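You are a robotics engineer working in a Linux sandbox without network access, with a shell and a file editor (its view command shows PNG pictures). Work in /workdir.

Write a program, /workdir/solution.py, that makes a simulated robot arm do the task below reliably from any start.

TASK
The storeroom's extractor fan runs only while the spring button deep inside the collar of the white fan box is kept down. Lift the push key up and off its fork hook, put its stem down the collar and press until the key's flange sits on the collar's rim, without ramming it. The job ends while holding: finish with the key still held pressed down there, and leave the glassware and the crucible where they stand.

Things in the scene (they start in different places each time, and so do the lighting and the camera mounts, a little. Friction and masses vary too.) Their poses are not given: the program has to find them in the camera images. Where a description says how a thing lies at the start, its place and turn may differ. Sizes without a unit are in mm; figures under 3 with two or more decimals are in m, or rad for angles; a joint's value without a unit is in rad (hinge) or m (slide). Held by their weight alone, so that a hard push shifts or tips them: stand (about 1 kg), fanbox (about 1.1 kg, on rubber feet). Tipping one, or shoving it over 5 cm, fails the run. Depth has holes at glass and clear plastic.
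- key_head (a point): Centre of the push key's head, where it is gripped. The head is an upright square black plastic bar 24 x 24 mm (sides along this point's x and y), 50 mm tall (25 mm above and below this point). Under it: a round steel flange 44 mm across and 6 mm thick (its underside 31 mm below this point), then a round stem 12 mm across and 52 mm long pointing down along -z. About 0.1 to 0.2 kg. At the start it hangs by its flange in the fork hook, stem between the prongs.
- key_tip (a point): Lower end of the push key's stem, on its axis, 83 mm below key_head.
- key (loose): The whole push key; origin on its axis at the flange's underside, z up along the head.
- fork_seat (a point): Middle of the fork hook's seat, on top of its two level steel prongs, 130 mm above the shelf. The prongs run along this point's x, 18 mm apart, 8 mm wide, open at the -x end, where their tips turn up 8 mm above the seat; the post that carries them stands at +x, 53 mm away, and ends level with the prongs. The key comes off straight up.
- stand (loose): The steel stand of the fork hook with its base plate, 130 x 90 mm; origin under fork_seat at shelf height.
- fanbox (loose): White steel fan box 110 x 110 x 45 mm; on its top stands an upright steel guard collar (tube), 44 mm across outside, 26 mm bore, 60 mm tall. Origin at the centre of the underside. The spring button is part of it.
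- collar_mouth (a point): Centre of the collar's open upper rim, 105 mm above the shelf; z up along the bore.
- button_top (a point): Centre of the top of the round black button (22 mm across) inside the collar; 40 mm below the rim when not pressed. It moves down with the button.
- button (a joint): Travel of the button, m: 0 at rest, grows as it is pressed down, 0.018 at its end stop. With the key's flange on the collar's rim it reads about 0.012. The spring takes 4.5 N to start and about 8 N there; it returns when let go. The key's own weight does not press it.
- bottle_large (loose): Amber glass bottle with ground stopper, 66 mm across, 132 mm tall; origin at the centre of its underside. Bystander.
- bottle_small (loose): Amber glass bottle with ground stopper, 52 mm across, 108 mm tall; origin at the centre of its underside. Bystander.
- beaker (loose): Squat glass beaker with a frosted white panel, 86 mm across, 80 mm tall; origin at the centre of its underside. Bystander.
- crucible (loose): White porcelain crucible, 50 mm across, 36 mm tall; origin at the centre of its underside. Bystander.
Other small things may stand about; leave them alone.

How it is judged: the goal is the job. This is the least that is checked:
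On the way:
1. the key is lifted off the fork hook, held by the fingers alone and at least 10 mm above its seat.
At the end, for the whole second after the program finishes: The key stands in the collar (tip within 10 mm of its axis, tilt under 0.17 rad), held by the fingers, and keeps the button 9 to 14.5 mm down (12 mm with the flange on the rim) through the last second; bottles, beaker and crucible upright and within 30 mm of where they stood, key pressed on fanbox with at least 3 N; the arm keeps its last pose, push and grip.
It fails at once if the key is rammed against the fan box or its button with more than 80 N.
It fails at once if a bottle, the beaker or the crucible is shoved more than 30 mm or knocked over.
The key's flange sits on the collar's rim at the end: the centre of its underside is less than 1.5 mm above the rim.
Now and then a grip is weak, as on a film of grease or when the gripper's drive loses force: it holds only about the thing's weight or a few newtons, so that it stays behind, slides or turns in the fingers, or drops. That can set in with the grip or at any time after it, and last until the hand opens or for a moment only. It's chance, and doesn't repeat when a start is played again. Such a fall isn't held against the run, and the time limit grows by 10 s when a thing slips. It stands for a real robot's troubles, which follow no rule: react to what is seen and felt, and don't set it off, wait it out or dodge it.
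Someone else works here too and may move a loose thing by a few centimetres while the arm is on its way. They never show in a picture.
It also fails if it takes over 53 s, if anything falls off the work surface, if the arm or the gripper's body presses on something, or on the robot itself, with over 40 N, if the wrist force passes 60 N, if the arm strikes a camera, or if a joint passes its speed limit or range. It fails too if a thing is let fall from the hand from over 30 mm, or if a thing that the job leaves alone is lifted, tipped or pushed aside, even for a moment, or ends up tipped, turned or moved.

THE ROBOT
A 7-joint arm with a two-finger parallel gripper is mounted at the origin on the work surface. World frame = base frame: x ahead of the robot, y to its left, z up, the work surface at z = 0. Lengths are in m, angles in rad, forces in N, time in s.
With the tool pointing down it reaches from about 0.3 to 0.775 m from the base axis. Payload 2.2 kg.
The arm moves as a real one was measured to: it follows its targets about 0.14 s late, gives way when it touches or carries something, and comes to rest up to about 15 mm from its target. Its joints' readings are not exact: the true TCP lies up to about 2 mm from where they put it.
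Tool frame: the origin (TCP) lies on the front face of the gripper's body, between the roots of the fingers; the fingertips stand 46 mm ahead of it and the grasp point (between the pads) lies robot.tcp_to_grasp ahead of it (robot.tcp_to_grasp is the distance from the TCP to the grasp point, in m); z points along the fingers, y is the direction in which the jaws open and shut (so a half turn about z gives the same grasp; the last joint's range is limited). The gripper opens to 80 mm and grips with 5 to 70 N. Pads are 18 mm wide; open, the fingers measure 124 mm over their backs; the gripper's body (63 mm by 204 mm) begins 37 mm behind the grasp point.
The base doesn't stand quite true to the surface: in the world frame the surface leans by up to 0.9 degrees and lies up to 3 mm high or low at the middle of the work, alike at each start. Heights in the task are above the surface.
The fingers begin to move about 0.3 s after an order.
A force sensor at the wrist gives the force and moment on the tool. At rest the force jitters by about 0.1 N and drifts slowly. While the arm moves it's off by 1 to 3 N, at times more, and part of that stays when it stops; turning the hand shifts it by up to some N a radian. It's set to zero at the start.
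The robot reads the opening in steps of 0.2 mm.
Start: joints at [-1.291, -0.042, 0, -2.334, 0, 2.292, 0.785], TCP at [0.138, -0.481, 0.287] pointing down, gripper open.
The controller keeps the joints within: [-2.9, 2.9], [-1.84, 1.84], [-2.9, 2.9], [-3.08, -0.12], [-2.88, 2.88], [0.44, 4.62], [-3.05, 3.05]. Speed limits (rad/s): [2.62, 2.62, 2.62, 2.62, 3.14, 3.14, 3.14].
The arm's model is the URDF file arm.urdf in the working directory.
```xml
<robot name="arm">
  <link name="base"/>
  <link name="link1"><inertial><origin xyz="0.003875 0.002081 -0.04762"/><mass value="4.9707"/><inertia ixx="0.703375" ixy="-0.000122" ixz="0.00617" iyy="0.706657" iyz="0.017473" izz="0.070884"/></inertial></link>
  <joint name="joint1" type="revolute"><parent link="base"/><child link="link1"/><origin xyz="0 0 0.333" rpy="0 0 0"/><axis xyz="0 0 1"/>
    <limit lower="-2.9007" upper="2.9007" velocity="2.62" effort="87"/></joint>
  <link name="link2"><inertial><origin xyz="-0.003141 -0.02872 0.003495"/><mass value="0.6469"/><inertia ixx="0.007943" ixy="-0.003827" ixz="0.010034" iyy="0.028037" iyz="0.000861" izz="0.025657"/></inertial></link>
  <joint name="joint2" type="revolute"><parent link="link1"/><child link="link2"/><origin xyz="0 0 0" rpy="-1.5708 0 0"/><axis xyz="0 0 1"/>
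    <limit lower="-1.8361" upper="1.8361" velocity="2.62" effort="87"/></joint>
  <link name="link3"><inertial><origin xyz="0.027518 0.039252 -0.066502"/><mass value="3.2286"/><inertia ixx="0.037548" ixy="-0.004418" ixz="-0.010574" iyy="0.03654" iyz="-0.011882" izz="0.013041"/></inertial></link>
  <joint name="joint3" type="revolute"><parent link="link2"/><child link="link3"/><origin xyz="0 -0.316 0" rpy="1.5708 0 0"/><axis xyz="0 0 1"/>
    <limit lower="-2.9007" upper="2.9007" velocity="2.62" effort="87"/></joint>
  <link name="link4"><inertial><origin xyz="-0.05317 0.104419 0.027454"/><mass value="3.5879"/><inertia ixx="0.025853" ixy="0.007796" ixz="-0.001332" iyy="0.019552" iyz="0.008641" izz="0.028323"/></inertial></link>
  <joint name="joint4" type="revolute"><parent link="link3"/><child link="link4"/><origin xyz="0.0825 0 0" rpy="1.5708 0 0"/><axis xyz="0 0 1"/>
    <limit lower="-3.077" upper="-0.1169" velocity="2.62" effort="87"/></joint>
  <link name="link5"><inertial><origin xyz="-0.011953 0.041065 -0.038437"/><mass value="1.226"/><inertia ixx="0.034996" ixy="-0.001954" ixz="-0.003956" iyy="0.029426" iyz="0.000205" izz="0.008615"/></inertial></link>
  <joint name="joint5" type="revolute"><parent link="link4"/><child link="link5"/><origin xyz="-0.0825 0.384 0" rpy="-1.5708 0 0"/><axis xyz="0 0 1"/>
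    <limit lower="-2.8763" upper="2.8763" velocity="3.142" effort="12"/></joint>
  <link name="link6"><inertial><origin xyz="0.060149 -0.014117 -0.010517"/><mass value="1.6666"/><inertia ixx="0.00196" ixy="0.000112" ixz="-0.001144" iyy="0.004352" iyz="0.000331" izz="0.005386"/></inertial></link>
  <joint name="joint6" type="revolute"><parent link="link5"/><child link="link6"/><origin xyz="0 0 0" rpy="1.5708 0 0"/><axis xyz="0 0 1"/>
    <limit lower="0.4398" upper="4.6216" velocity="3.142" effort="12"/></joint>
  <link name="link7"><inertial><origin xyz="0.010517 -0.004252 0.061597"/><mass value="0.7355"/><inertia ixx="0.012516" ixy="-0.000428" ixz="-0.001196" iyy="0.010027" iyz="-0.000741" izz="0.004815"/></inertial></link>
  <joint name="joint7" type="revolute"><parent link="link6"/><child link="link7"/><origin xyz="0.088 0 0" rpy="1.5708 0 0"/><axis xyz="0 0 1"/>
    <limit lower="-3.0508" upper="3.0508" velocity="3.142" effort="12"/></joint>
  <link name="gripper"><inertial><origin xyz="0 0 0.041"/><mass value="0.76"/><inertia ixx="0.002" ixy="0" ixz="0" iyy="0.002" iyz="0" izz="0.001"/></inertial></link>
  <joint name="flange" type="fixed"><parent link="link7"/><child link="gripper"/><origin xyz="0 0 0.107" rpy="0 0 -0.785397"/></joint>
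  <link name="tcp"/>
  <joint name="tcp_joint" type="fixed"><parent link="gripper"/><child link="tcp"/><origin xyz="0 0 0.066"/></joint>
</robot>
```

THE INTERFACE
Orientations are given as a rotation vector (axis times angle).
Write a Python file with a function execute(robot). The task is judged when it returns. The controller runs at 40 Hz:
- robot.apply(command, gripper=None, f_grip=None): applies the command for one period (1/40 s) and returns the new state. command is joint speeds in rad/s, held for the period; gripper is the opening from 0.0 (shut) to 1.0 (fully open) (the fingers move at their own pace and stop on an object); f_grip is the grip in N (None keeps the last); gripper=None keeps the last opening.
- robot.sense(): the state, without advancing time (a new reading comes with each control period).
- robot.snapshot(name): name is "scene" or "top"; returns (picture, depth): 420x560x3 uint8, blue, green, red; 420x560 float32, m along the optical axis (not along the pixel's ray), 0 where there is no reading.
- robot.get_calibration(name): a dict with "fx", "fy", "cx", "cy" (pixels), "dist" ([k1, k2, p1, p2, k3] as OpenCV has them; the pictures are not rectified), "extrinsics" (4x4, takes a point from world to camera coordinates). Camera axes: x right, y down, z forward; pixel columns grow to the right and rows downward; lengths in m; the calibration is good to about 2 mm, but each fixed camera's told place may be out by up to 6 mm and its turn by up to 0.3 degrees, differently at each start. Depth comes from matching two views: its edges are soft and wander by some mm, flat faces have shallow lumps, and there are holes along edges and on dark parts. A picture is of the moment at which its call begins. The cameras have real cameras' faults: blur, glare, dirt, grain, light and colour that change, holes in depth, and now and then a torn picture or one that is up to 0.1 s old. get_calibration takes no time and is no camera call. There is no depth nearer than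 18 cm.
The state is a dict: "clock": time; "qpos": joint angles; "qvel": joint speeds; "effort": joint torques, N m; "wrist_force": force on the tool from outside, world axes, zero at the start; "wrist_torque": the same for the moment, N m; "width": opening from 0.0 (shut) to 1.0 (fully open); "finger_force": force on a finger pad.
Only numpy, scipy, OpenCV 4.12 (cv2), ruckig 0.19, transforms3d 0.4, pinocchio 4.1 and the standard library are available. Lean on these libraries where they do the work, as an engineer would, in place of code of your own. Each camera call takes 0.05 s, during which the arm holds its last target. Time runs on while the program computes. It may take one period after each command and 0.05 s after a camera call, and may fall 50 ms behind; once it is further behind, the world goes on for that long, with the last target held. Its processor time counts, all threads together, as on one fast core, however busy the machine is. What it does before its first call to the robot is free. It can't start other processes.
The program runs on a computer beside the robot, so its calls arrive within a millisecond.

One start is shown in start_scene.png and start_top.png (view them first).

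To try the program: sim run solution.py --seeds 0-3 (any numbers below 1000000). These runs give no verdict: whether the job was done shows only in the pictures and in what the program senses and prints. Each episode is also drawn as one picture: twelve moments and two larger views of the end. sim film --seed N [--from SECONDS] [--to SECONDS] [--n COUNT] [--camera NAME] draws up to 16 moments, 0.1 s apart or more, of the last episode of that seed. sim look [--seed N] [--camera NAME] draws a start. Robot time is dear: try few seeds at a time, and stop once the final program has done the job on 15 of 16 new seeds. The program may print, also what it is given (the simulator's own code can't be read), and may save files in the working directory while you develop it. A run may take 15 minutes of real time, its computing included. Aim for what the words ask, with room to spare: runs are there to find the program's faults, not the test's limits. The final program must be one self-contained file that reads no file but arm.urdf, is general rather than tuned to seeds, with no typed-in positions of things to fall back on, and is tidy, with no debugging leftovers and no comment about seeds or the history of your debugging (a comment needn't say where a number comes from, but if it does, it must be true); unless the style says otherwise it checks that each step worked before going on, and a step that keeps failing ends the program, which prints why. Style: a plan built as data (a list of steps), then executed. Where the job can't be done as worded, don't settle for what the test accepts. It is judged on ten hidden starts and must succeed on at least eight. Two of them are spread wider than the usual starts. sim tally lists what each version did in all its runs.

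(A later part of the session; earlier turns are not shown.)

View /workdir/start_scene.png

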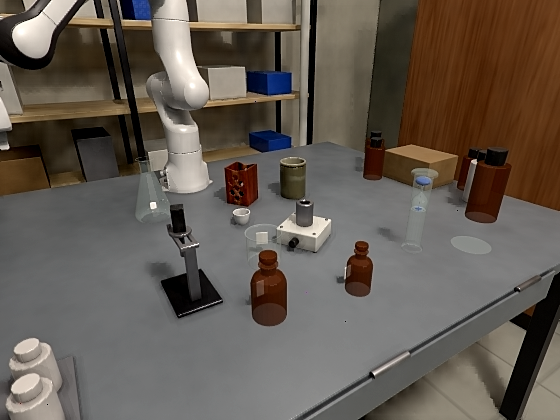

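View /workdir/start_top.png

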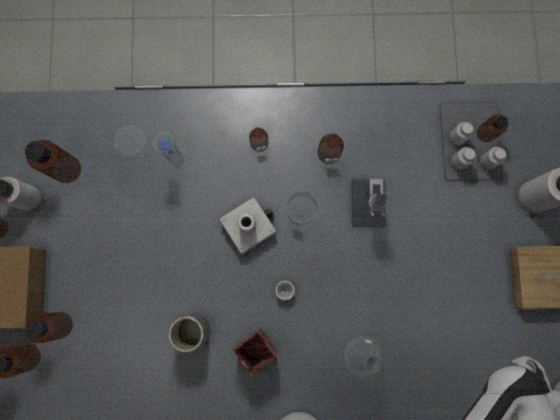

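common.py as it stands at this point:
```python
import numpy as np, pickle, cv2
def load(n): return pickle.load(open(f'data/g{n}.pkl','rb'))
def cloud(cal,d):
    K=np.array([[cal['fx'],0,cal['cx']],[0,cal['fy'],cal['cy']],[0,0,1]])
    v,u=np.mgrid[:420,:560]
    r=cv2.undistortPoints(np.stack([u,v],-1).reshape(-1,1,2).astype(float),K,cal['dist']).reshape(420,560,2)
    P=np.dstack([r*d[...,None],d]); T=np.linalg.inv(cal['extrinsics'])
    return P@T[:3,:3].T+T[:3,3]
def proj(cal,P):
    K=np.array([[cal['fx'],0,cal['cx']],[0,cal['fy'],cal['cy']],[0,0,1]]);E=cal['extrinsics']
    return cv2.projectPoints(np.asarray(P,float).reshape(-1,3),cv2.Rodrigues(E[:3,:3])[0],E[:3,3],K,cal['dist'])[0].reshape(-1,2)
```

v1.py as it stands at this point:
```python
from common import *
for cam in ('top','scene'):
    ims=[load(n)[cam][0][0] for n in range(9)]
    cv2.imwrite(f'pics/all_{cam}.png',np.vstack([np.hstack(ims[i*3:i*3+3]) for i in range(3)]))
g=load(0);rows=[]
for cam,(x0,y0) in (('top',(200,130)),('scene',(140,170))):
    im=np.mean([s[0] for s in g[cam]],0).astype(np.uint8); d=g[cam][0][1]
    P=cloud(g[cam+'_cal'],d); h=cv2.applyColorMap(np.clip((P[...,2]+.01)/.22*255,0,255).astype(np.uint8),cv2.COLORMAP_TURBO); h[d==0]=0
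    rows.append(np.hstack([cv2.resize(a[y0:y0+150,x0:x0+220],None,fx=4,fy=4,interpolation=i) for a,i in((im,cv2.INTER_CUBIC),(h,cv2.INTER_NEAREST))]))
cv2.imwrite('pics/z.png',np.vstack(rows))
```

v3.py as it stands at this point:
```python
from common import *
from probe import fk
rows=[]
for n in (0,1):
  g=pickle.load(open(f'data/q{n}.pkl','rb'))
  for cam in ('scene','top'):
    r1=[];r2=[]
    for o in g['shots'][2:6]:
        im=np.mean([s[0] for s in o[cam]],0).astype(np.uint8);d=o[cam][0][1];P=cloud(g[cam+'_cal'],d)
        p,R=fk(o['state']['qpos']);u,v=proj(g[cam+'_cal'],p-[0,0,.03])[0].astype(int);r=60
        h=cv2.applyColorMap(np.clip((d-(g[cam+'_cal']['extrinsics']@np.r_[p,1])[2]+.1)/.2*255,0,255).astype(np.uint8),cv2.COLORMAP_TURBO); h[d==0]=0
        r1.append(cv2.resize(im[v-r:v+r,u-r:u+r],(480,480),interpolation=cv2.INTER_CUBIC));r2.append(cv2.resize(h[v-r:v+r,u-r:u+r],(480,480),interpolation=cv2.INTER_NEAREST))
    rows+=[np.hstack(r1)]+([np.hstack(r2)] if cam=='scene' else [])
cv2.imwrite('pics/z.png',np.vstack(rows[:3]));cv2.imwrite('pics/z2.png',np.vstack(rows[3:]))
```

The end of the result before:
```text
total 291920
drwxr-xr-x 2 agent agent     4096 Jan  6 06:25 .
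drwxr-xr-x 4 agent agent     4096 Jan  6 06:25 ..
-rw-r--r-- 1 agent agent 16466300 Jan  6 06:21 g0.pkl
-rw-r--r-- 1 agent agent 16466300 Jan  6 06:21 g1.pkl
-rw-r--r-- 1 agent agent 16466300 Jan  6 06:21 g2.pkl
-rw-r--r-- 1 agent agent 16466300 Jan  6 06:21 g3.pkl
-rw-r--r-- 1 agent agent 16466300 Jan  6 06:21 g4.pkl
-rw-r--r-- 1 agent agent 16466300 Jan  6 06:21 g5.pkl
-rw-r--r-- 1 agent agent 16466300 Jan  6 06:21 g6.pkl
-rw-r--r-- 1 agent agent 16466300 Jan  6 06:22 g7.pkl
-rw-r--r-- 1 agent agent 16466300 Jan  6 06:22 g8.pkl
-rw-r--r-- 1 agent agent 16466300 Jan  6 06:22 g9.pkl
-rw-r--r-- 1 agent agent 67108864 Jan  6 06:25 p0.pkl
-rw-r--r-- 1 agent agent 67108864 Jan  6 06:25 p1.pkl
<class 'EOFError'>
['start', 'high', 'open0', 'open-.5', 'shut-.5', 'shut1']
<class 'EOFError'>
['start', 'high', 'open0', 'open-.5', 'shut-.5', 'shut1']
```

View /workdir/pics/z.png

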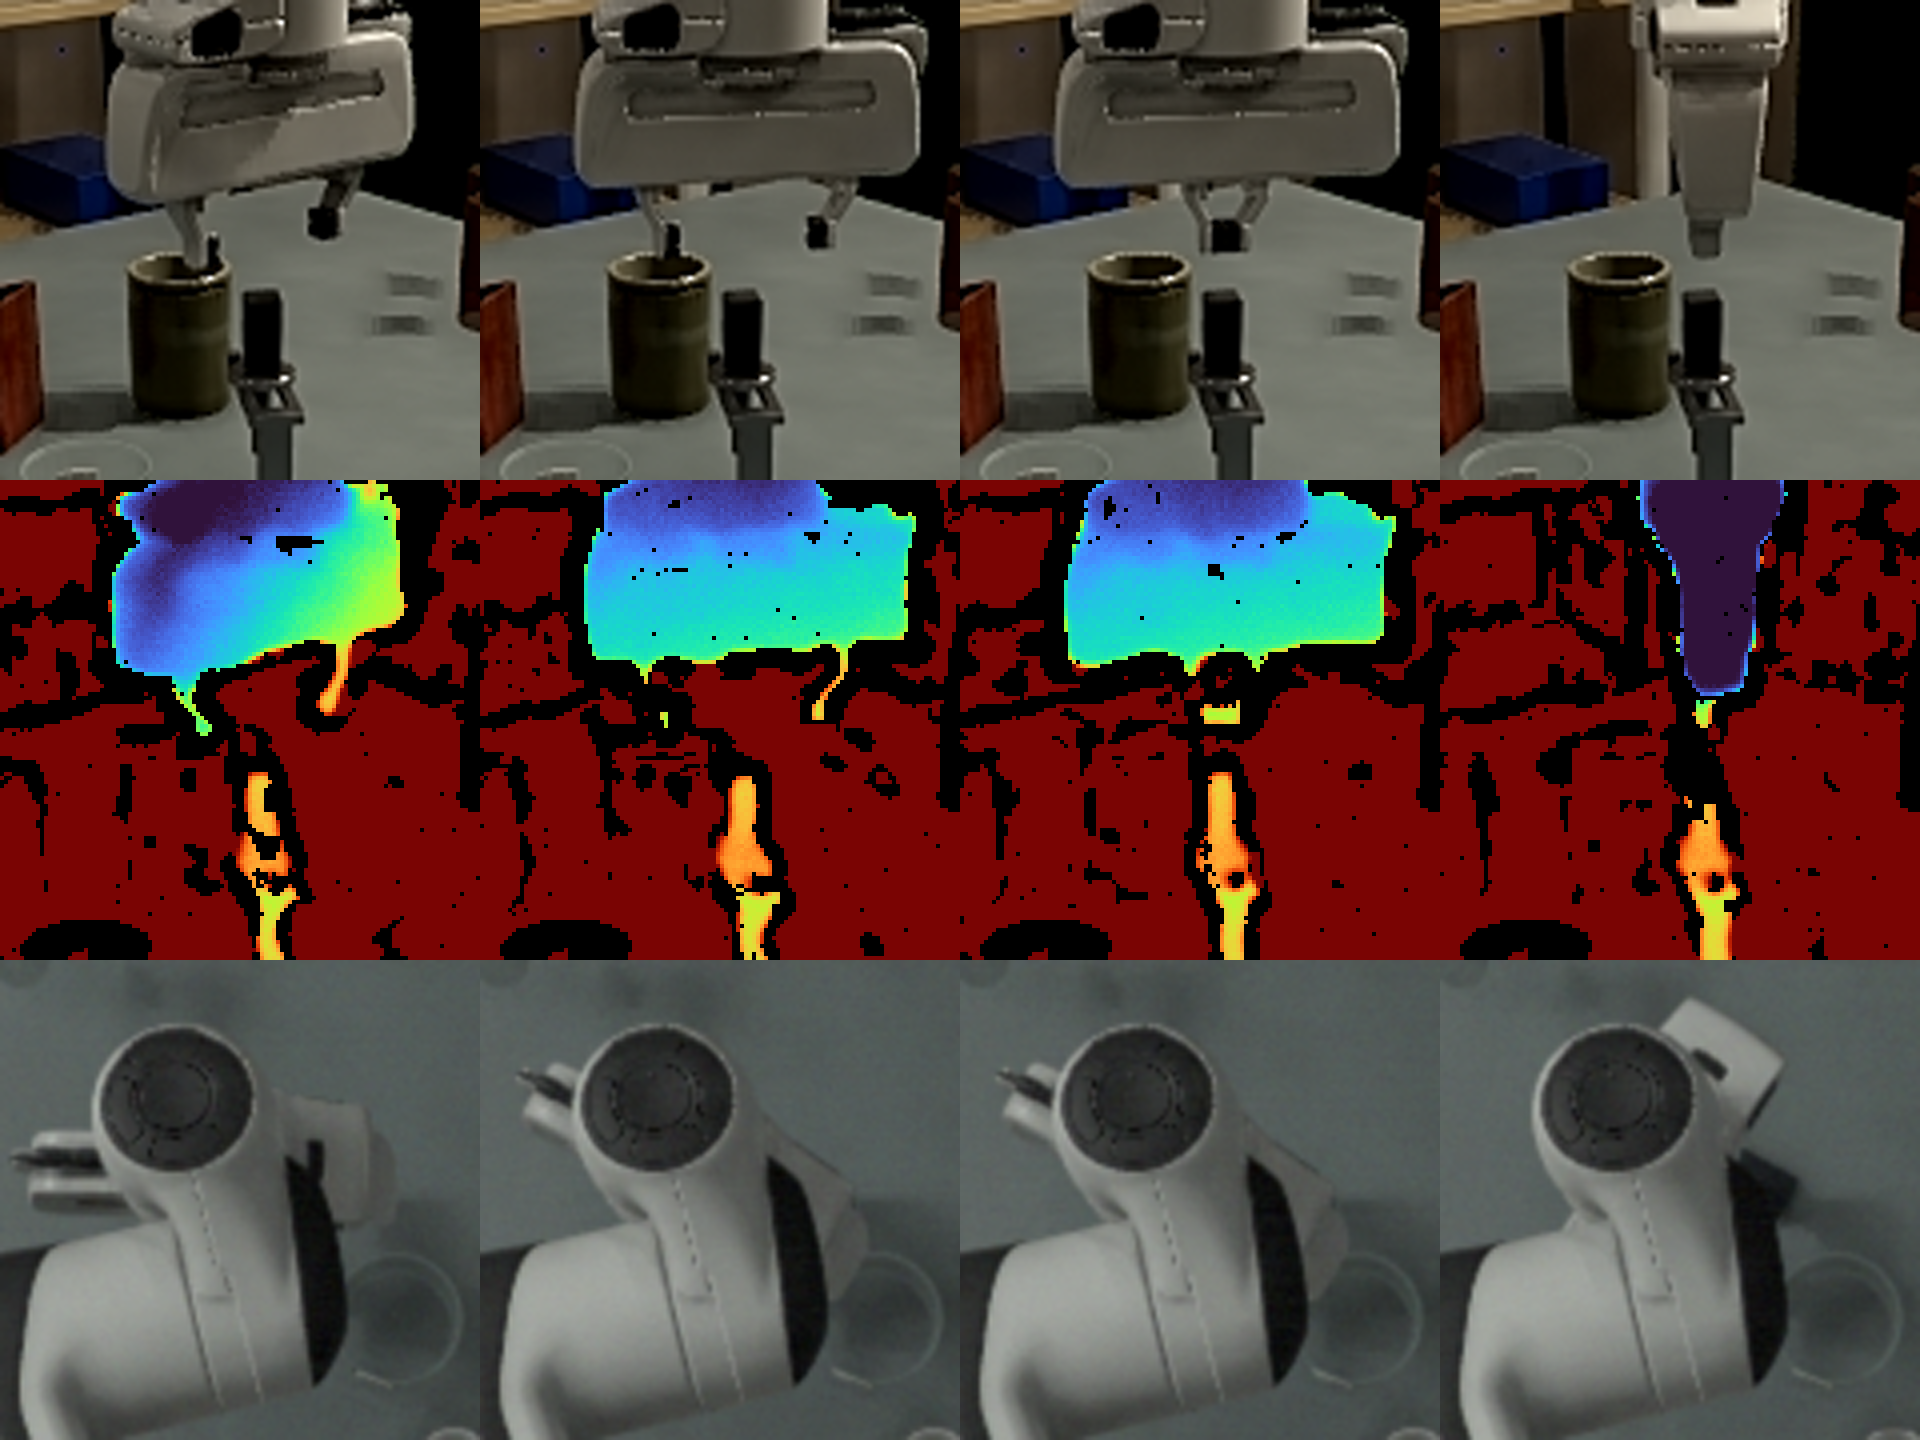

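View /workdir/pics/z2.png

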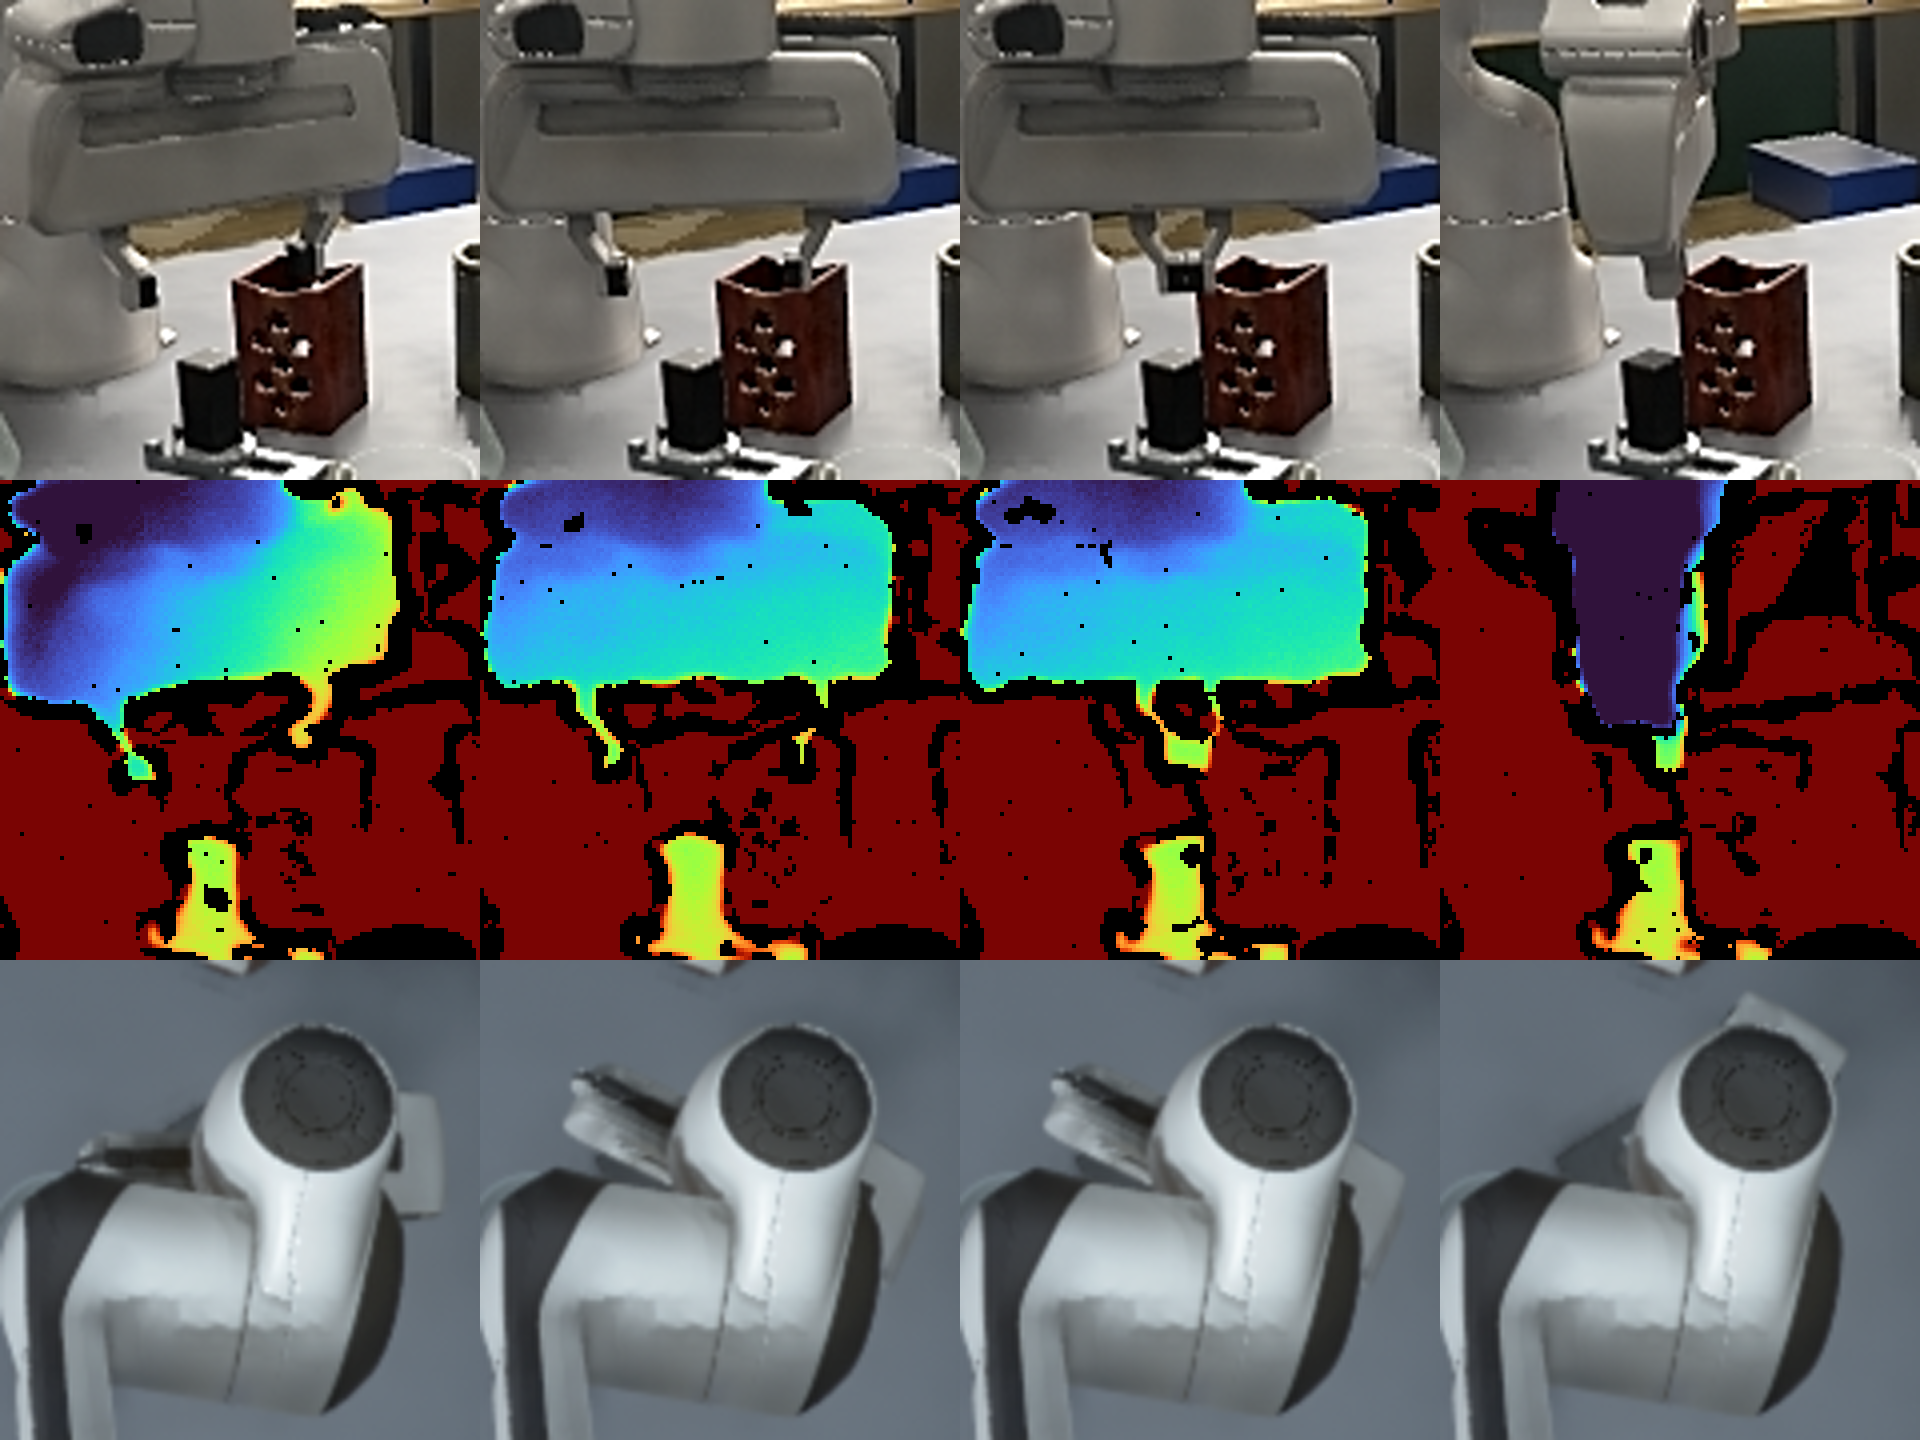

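```bash
cd /workdir; rm data/p?.pkl; cat > vis.py <<'E'
import itertools
import cv2
import numpy as np
import pinocchio as pin
from scipy.optimize import least_squares

# ---------------------------------------------------------------- shapes

class Block:
    """A cuboid along the axes of its part's frame, from its ranges in mm."""

    def __init__(self, x, y, z):
        self.lo, self.hi = np.array([x, y, z]).T / 1000

    def edges(self, eye, step):
        for axis in range(3):
            others = [a for a in range(3) if a != axis]
            for corner in itertools.product((self.lo, self.hi), repeat=2):
                start, end = self.lo.copy(), self.hi.copy()
                for a, bound in zip(others, corner):
                    start[a] = end[a] = bound[a]
                yield line_samples(start, end, step)

    def contains(self, points, margin):
        return np.all((points > self.lo + margin) & (points < self.hi - margin), axis=-1)


class Tube:
    """A cylinder round the z axis of its part's frame, from sizes in mm."""

    def __init__(self, diameter, z, bore=0):
        self.radius, self.bore = diameter / 2000, bore / 2000
        self.lo, self.hi = np.array(z) / 1000

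    def edges(self, eye, step):
        yield circle_samples(self.radius, self.lo, step)
        yield circle_samples(self.radius, self.hi, step)
        if self.bore:
            yield circle_samples(self.bore, self.hi, step / 2)
        side = np.array([-eye[1], eye[0]]) * self.radius / np.hypot(*eye[:2])
        for xy in (side, -side):
            yield line_samples(np.r_[xy, self.lo], np.r_[xy, self.hi], step)

    def contains(self, points, margin):
        z = points[..., 2]
        return ((np.hypot(points[..., 0], points[..., 1]) < self.radius - margin)
                & (z > self.lo + margin) & (z < self.hi - margin))


def line_samples(start, end, step):
    length = np.linalg.norm(end - start)
    count = max(1, round(length / step))
    share = (np.arange(count)[:, None] + 0.5) / count
    return start + share * (end - start), np.tile((end - start) / length, (count, 1))


def circle_samples(radius, z, step):
    angle = np.linspace(0, 2 * np.pi, round(2 * np.pi * radius / step), endpoint=False)
    cos, sin, zero = np.cos(angle), np.sin(angle), np.zeros_like(angle)
    return np.c_[radius * cos, radius * sin, zero + z], np.c_[-sin, cos, zero]


HEAD = Block((-12, 12), (-12, 12), (6, 56))
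FLANGE = Tube(44, (0, 6))
STEM = Tube(12, (-52, 0))
KEY = [HEAD, FLANGE, STEM]
FORK = [Block((-32, 46), (9, 17), (-6, 0)), Block((-32, 46), (-17, -9), (-6, 0)),
        Block((46, 60), (-17, 17), (-6, 0)), Block((46, 60), (-10, 10), (-122, -6)),
        Block((-45, 85), (-45, 45), (-130, -122))]
COLLAR = Tube(44, (-60, 0), bore=26)
CASE = Block((-55, 55), (-55, 55), (-102, -60))


def placed(position, yaw=0.0):
    return pin.SE3(pin.rpy.rpyToMatrix(0, 0, yaw), np.array(position, float))


def apply(pose, points):
    return points @ pose.rotation.T + pose.translation


class Camera:
    def __init__(self, calibration):
        self.focal = np.array([calibration["fx"], calibration["fy"]])
        self.centre = np.array([calibration["cx"], calibration["cy"]])
        self.dist = np.asarray(calibration["dist"], float)
        self.told = pin.SE3(np.array(calibration["extrinsics"], float)).inverse()
        self.pose = self.told
        self.matrix = np.eye(3)
        self.matrix[[0, 1], [0, 1]], self.matrix[:2, 2] = self.focal, self.centre
        pixels = np.dstack(np.meshgrid(np.arange(560.0), np.arange(420.0))).reshape(-1, 1, 2)
        rays = cv2.undistortPoints(pixels, self.matrix, self.dist).reshape(420, 560, 2)
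        self.rays = np.dstack([rays, np.ones((420, 560))]).astype(np.float32)

    def project(self, points, pose=None):
        local = apply((pose or self.pose).inverse(), np.reshape(points, (-1, 3)))
        x, y = local[:, 0] / local[:, 2], local[:, 1] / local[:, 2]
        k1, k2, p1, p2, k3 = self.dist
        r2 = x * x + y * y
        radial = 1 + r2 * (k1 + r2 * (k2 + r2 * k3))
        bent = np.c_[x * radial + 2 * p1 * x * y + p2 * (r2 + 2 * x * x),
                     y * radial + 2 * p2 * x * y + p1 * (r2 + 2 * y * y)]
        return (bent * self.focal + self.centre).reshape(np.shape(points)[:-1] + (2,))


class View:
    def __init__(self, camera, frames):
        self.camera = camera
        pictures, depths = zip(*frames)
        self.picture = np.mean(pictures, axis=0, dtype=np.float32)
        count = np.count_nonzero(depths, axis=0)
        self.depth = np.where(count*2>len(frames),np.sum(depths, axis=0) / np.maximum(count, 1),np.nan).astype(np.float32)
        grey = np.sqrt(cv2.GaussianBlur(self.picture.mean(axis=2), (0, 0), 0.6) + 8)
        self.gradient = np.dstack([cv2.Scharr(grey, cv2.CV_32F, *order, scale=1 / 32) for order in ((1, 0), (0, 1))])

    def cloud(self):
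        return apply(self.camera.pose, self.camera.rays * self.depth[..., None])

    def outline(self, shapes, pose, hidden_by=(), step=0.004):
        eye = pose.actInv(self.camera.pose.translation)
        points, tangents = map(np.vstack, zip(*(e for s in shapes for e in s.edges(eye, step))))
        sight = (eye - points) / np.linalg.norm(eye - points, axis=1, keepdims=True)
        trail = points[:, None] + sight[:, None] * np.geomspace(0.001, 0.16, 60)[:, None]
        seen = np.linalg.norm(np.cross(sight, tangents), axis=1) > 0.25
        for shape in (*shapes, *hidden_by):
            seen &= ~shape.contains(trail, 0.0001).any(axis=1)
        return points[seen], tangents[seen]

    def match(self, outline, pose, shifts):
        points = apply(pose, outline[0])
        pixels = self.camera.project(points)
        along = self.camera.project(points + 0.001 * outline[1] @ pose.rotation.T) - pixels
        along = (along / np.linalg.norm(along, axis=1, keepdims=True)).astype(np.float32)
        moved = self.camera.project(points + shifts[:, None]).astype(np.float32)
        g = cv2.remap(self.gradient, moved, None, cv2.INTER_LINEAR)
        across = np.abs(g[..., 1] * along[:, 0] - g[..., 0] * along[:, 1])
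        lengthwise = np.abs(g[..., 0] * along[:, 0] + g[..., 1] * along[:, 1])
        return (np.sqrt(across + 0.05) - 0.7*np.sqrt(lengthwise + 0.05)).mean(axis=1)

    def fit(self, shapes, pose, reach, turn=0.0, axes=(0, 1), spin=2, hidden_by=()):
        step, turn_step = min(0.003,reach/2), 0.12
        while True:
            ticks = np.arange(-round(reach / step), round(reach / step) + 1) * step
            grid = np.array(list(itertools.product(ticks, repeat=len(axes))))
            shifts = grid @ pose.rotation[:, list(axes)].T
            found = []
            for angle in np.arange(-round(turn / turn_step), round(turn / turn_step) + 1) * turn_step:
                turned = pose * pin.SE3(pin.exp3(np.eye(3)[spin] * angle), np.zeros(3))
                scores = self.match(self.outline(shapes, turned, hidden_by), turned, shifts)
                found.append((scores.max(), pin.SE3(turned.rotation, turned.translation + shifts[scores.argmax()])))
            score, pose = max(found, key=lambda f: f[0])
            if step < 0.0005:
                return pose, score
            reach, step = 1.4 * step, step / 3
            turn, turn_step = (turn_step * 2/3 if turn else 0), turn_step / 3
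E
cat > v4.py <<'E'
from common import *
from vis import *
import time
def overlay(v,items,c,r=40,s=8):
    u,w=v.camera.project(c).astype(int);a=v.picture[w-r:w+r,u-r:u+r];a=(255*(a/np.percentile(a,99.5)).clip(0,1)**.8).astype(np.uint8)
    a=cv2.resize(a,None,fx=s,fy=s,interpolation=cv2.INTER_CUBIC)
    for sh,p,*h in items:
        for q in v.camera.project(apply(p,v.outline(sh,p,*h)[0])): cv2.circle(a,tuple(np.round((q-[u-r,w-r]+.5)*s-.5).astype(int).tolist()),1,(0,0,255),-1)
    return cv2.resize(a,(480,480),interpolation=cv2.INTER_AREA)
def level(v):
    P=v.cloud();m=(P[...,0]>.3)&(P[...,0]<.8)&(abs(P[...,1])<.4)&(abs(P[...,2])<.025);Q=P[m];A=np.c_[Q[:,:2],np.ones(len(Q))];k=np.ones(len(Q),bool)
    for _ in range(4): c=np.linalg.lstsq(A[k],Q[k,2],rcond=None)[0];k=abs(Q[:,2]-A@c)<.005
    T=pin.SE3(pin.exp3(np.array([c[1],-c[0],0])),np.array([0,0,c[2]]));v.camera.pose=T.inverse()*v.camera.pose
if __name__=='__main__':
  rows=[]
  for n in range(10):
    g=load(n);V={c:View(Camera(g[c+'_cal']),g[c][:3]) for c in('top','scene')}
    for v in V.values():level(v)
    t=V['top'];s=V['scene'];P=t.cloud();ok=(P[...,0]>.35)&(P[...,0]<.76)&(abs(P[...,1])<.36)
    k=np.median(P[ok&(P[...,2]>.165)&(P[...,2]<.2)],0);t0=time.time()
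    st,s1=t.fit(FORK,placed([*k[:2],.13]),.012,1.,hidden_by=KEY);ky,s2=t.fit(KEY,st,.006,.75)
    st2,s3=s.fit(FORK,st,.024,.1,hidden_by=KEY);ky2,s4=s.fit(KEY,pin.SE3(ky.rotation,st2.translation),.008,.3,hidden_by=FORK)
    b=np.median(P[ok&(P[...,0]>.4)&(abs(P[...,2]-.045)<.004)],0)
    bx,s5=t.fit([COLLAR,CASE],placed([*b[:2],.105]),.024,.78);c,s6=t.fit([COLLAR],bx,.004)
    bx2,s7=s.fit([COLLAR,CASE],bx,.024,.1);c2,s8=s.fit([COLLAR],bx2,.004)
    Y=lambda p:round(pin.rpy.matrixToRpy(p.rotation)[2],2);d=lambda a,b:((a.translation-b.translation)[:2]*1e3).round(1)
    print(n,np.round([s1,s2,s3,s4,s5,s6,s7,s8],2),'yaw',Y(st),Y(st2),Y(ky),Y(ky2),'k-st',d(ky,st),d(ky2,st2),'c-bx',d(c,bx),d(c2,bx2),'cams',d(ky2,ky),d(c2,c),round(time.time()-t0,2))
    rows.append(np.hstack([overlay(t,[(FORK,st,KEY),(KEY,ky)],st.translation),overlay(s,[(FORK,st2,KEY),(KEY,ky2,FORK)],st.translation-[0,0,.04],60),overlay(t,[([COLLAR,CASE],bx)],bx.translation),overlay(s,[([COLLAR,CASE],bx2)],bx.translation-[0,0,.04],50)]))
  cv2.imwrite('pics/z.png',np.vstack(rows[:4]));cv2.imwrite('pics/z2.png',np.vstack(rows[4:8]))
E
OMP_NUM_THREADS=1 python3 v4.py
```

View /workdir/pics/z.png

```text
0 [0.43 0.36 0.77 0.71 0.78 0.72 0.82 1.04] yaw -0.59 -0.59 -0.28 -0.48 k-st [0.1 0.3] [-2.4  2.7] c-bx [-0.7 -0. ] [-0.4 -0.1] cams [-4.1 -1.7] [-3.7 -3.7] 1.38
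1 [0.55 0.5  0.83 0.72 0.79 0.72 0.84 0.98] yaw 0.53 0.55 0.48 0.33 k-st [ 0.9 -0.2] [0.7 1.7] c-bx [-0.  -0.5] [0.1 0.2] cams [  8.8 -11.8] [ 11.2 -13.4] 1.19
2 [0.62 0.38 0.9  0.81 0.73 0.64 0.75 0.82] yaw -0.49 -0.51 -0.52 -0.67 k-st [ 0.3 -0.2] [-1.9  1.9] c-bx [-0.7  0.1] [ 0.7 -0.6] cams [-4.5 -0.9] [ 1.8 -3. ] 1.22
3 [0.61 0.46 0.81 0.74 0.84 0.69 0.7  0.86] yaw 0.11 0.09 0.03 -0.07 k-st [-0.   0.7] [ 0.6 -0.4] c-bx [-0.2  0.1] [ 0.  -0.7] cams [1.6 3.1] [-0.3  3.2] 1.22
4 [0.52 0.47 0.64 0.84 0.53 0.52 0.67 1.01] yaw -0.51 -0.51 -0.63 -0.55 k-st [0.5 0.1] [ 0.6 -0.9] c-bx [0.2 0.4] [-0.8 -0.2] cams [ 3.1 -1.8] [ 5.2 -1.4] 1.38
5 [0.64 0.52 0.84 0.65 0.86 0.69 0.85 1.03] yaw -0.24 -0.25 -0.29 -0.19 k-st [0.7 0.2] [-2.8 -1. ] c-bx [-0.1 -0.2] [0.  0.5] cams [ 1.1 -6.1] [ 2.8 -2.7] 1.16
6 [0.65 0.52 0.68 0.72 0.61 0.53 0.86 1.14] yaw -0.15 -0.16 -0.52 -0.76 k-st [ 0.1 -0.5] [ 5.3 -4.5] c-bx [0.5 1.5] [-0.2  0.1] cams [10.1 -2.1] [4.9 0.4] 1.31
7 [0.64 0.49 0.63 0.67 0.76 0.68 0.7  0.74] yaw 0.35 0.33 -0.01 0.11 k-st [0.7 0.3] [-1.9 -0.5] c-bx [0. 0.] [ 0.3 -0.2] cams [3.3 3.4] [7.8 1.4] 1.24
8 [0.67 0.39 0.85 0.67 0.79 0.76 0.7  0.85] yaw -0.32 -0.33 -0.52 -0.45 k-st [ 0.7 -0.1] [ 2.8 -0.5] c-bx [ 0.  -0.2] [-0.7  0. ] cams [3.4 2.7] [2.6 2. ] 1.42
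9 [0.63 0.54 0.69 0.72 0.78 0.76 0.84 1.14] yaw 0.35 0.33 -0.28 -0.17 k-st [1.1 0.1] [2. 0.] c-bx [-0.5  0.2] [-0.2  0.2] cams [-3.4 -2.7] [-7.3 -1.8] 1.38
```

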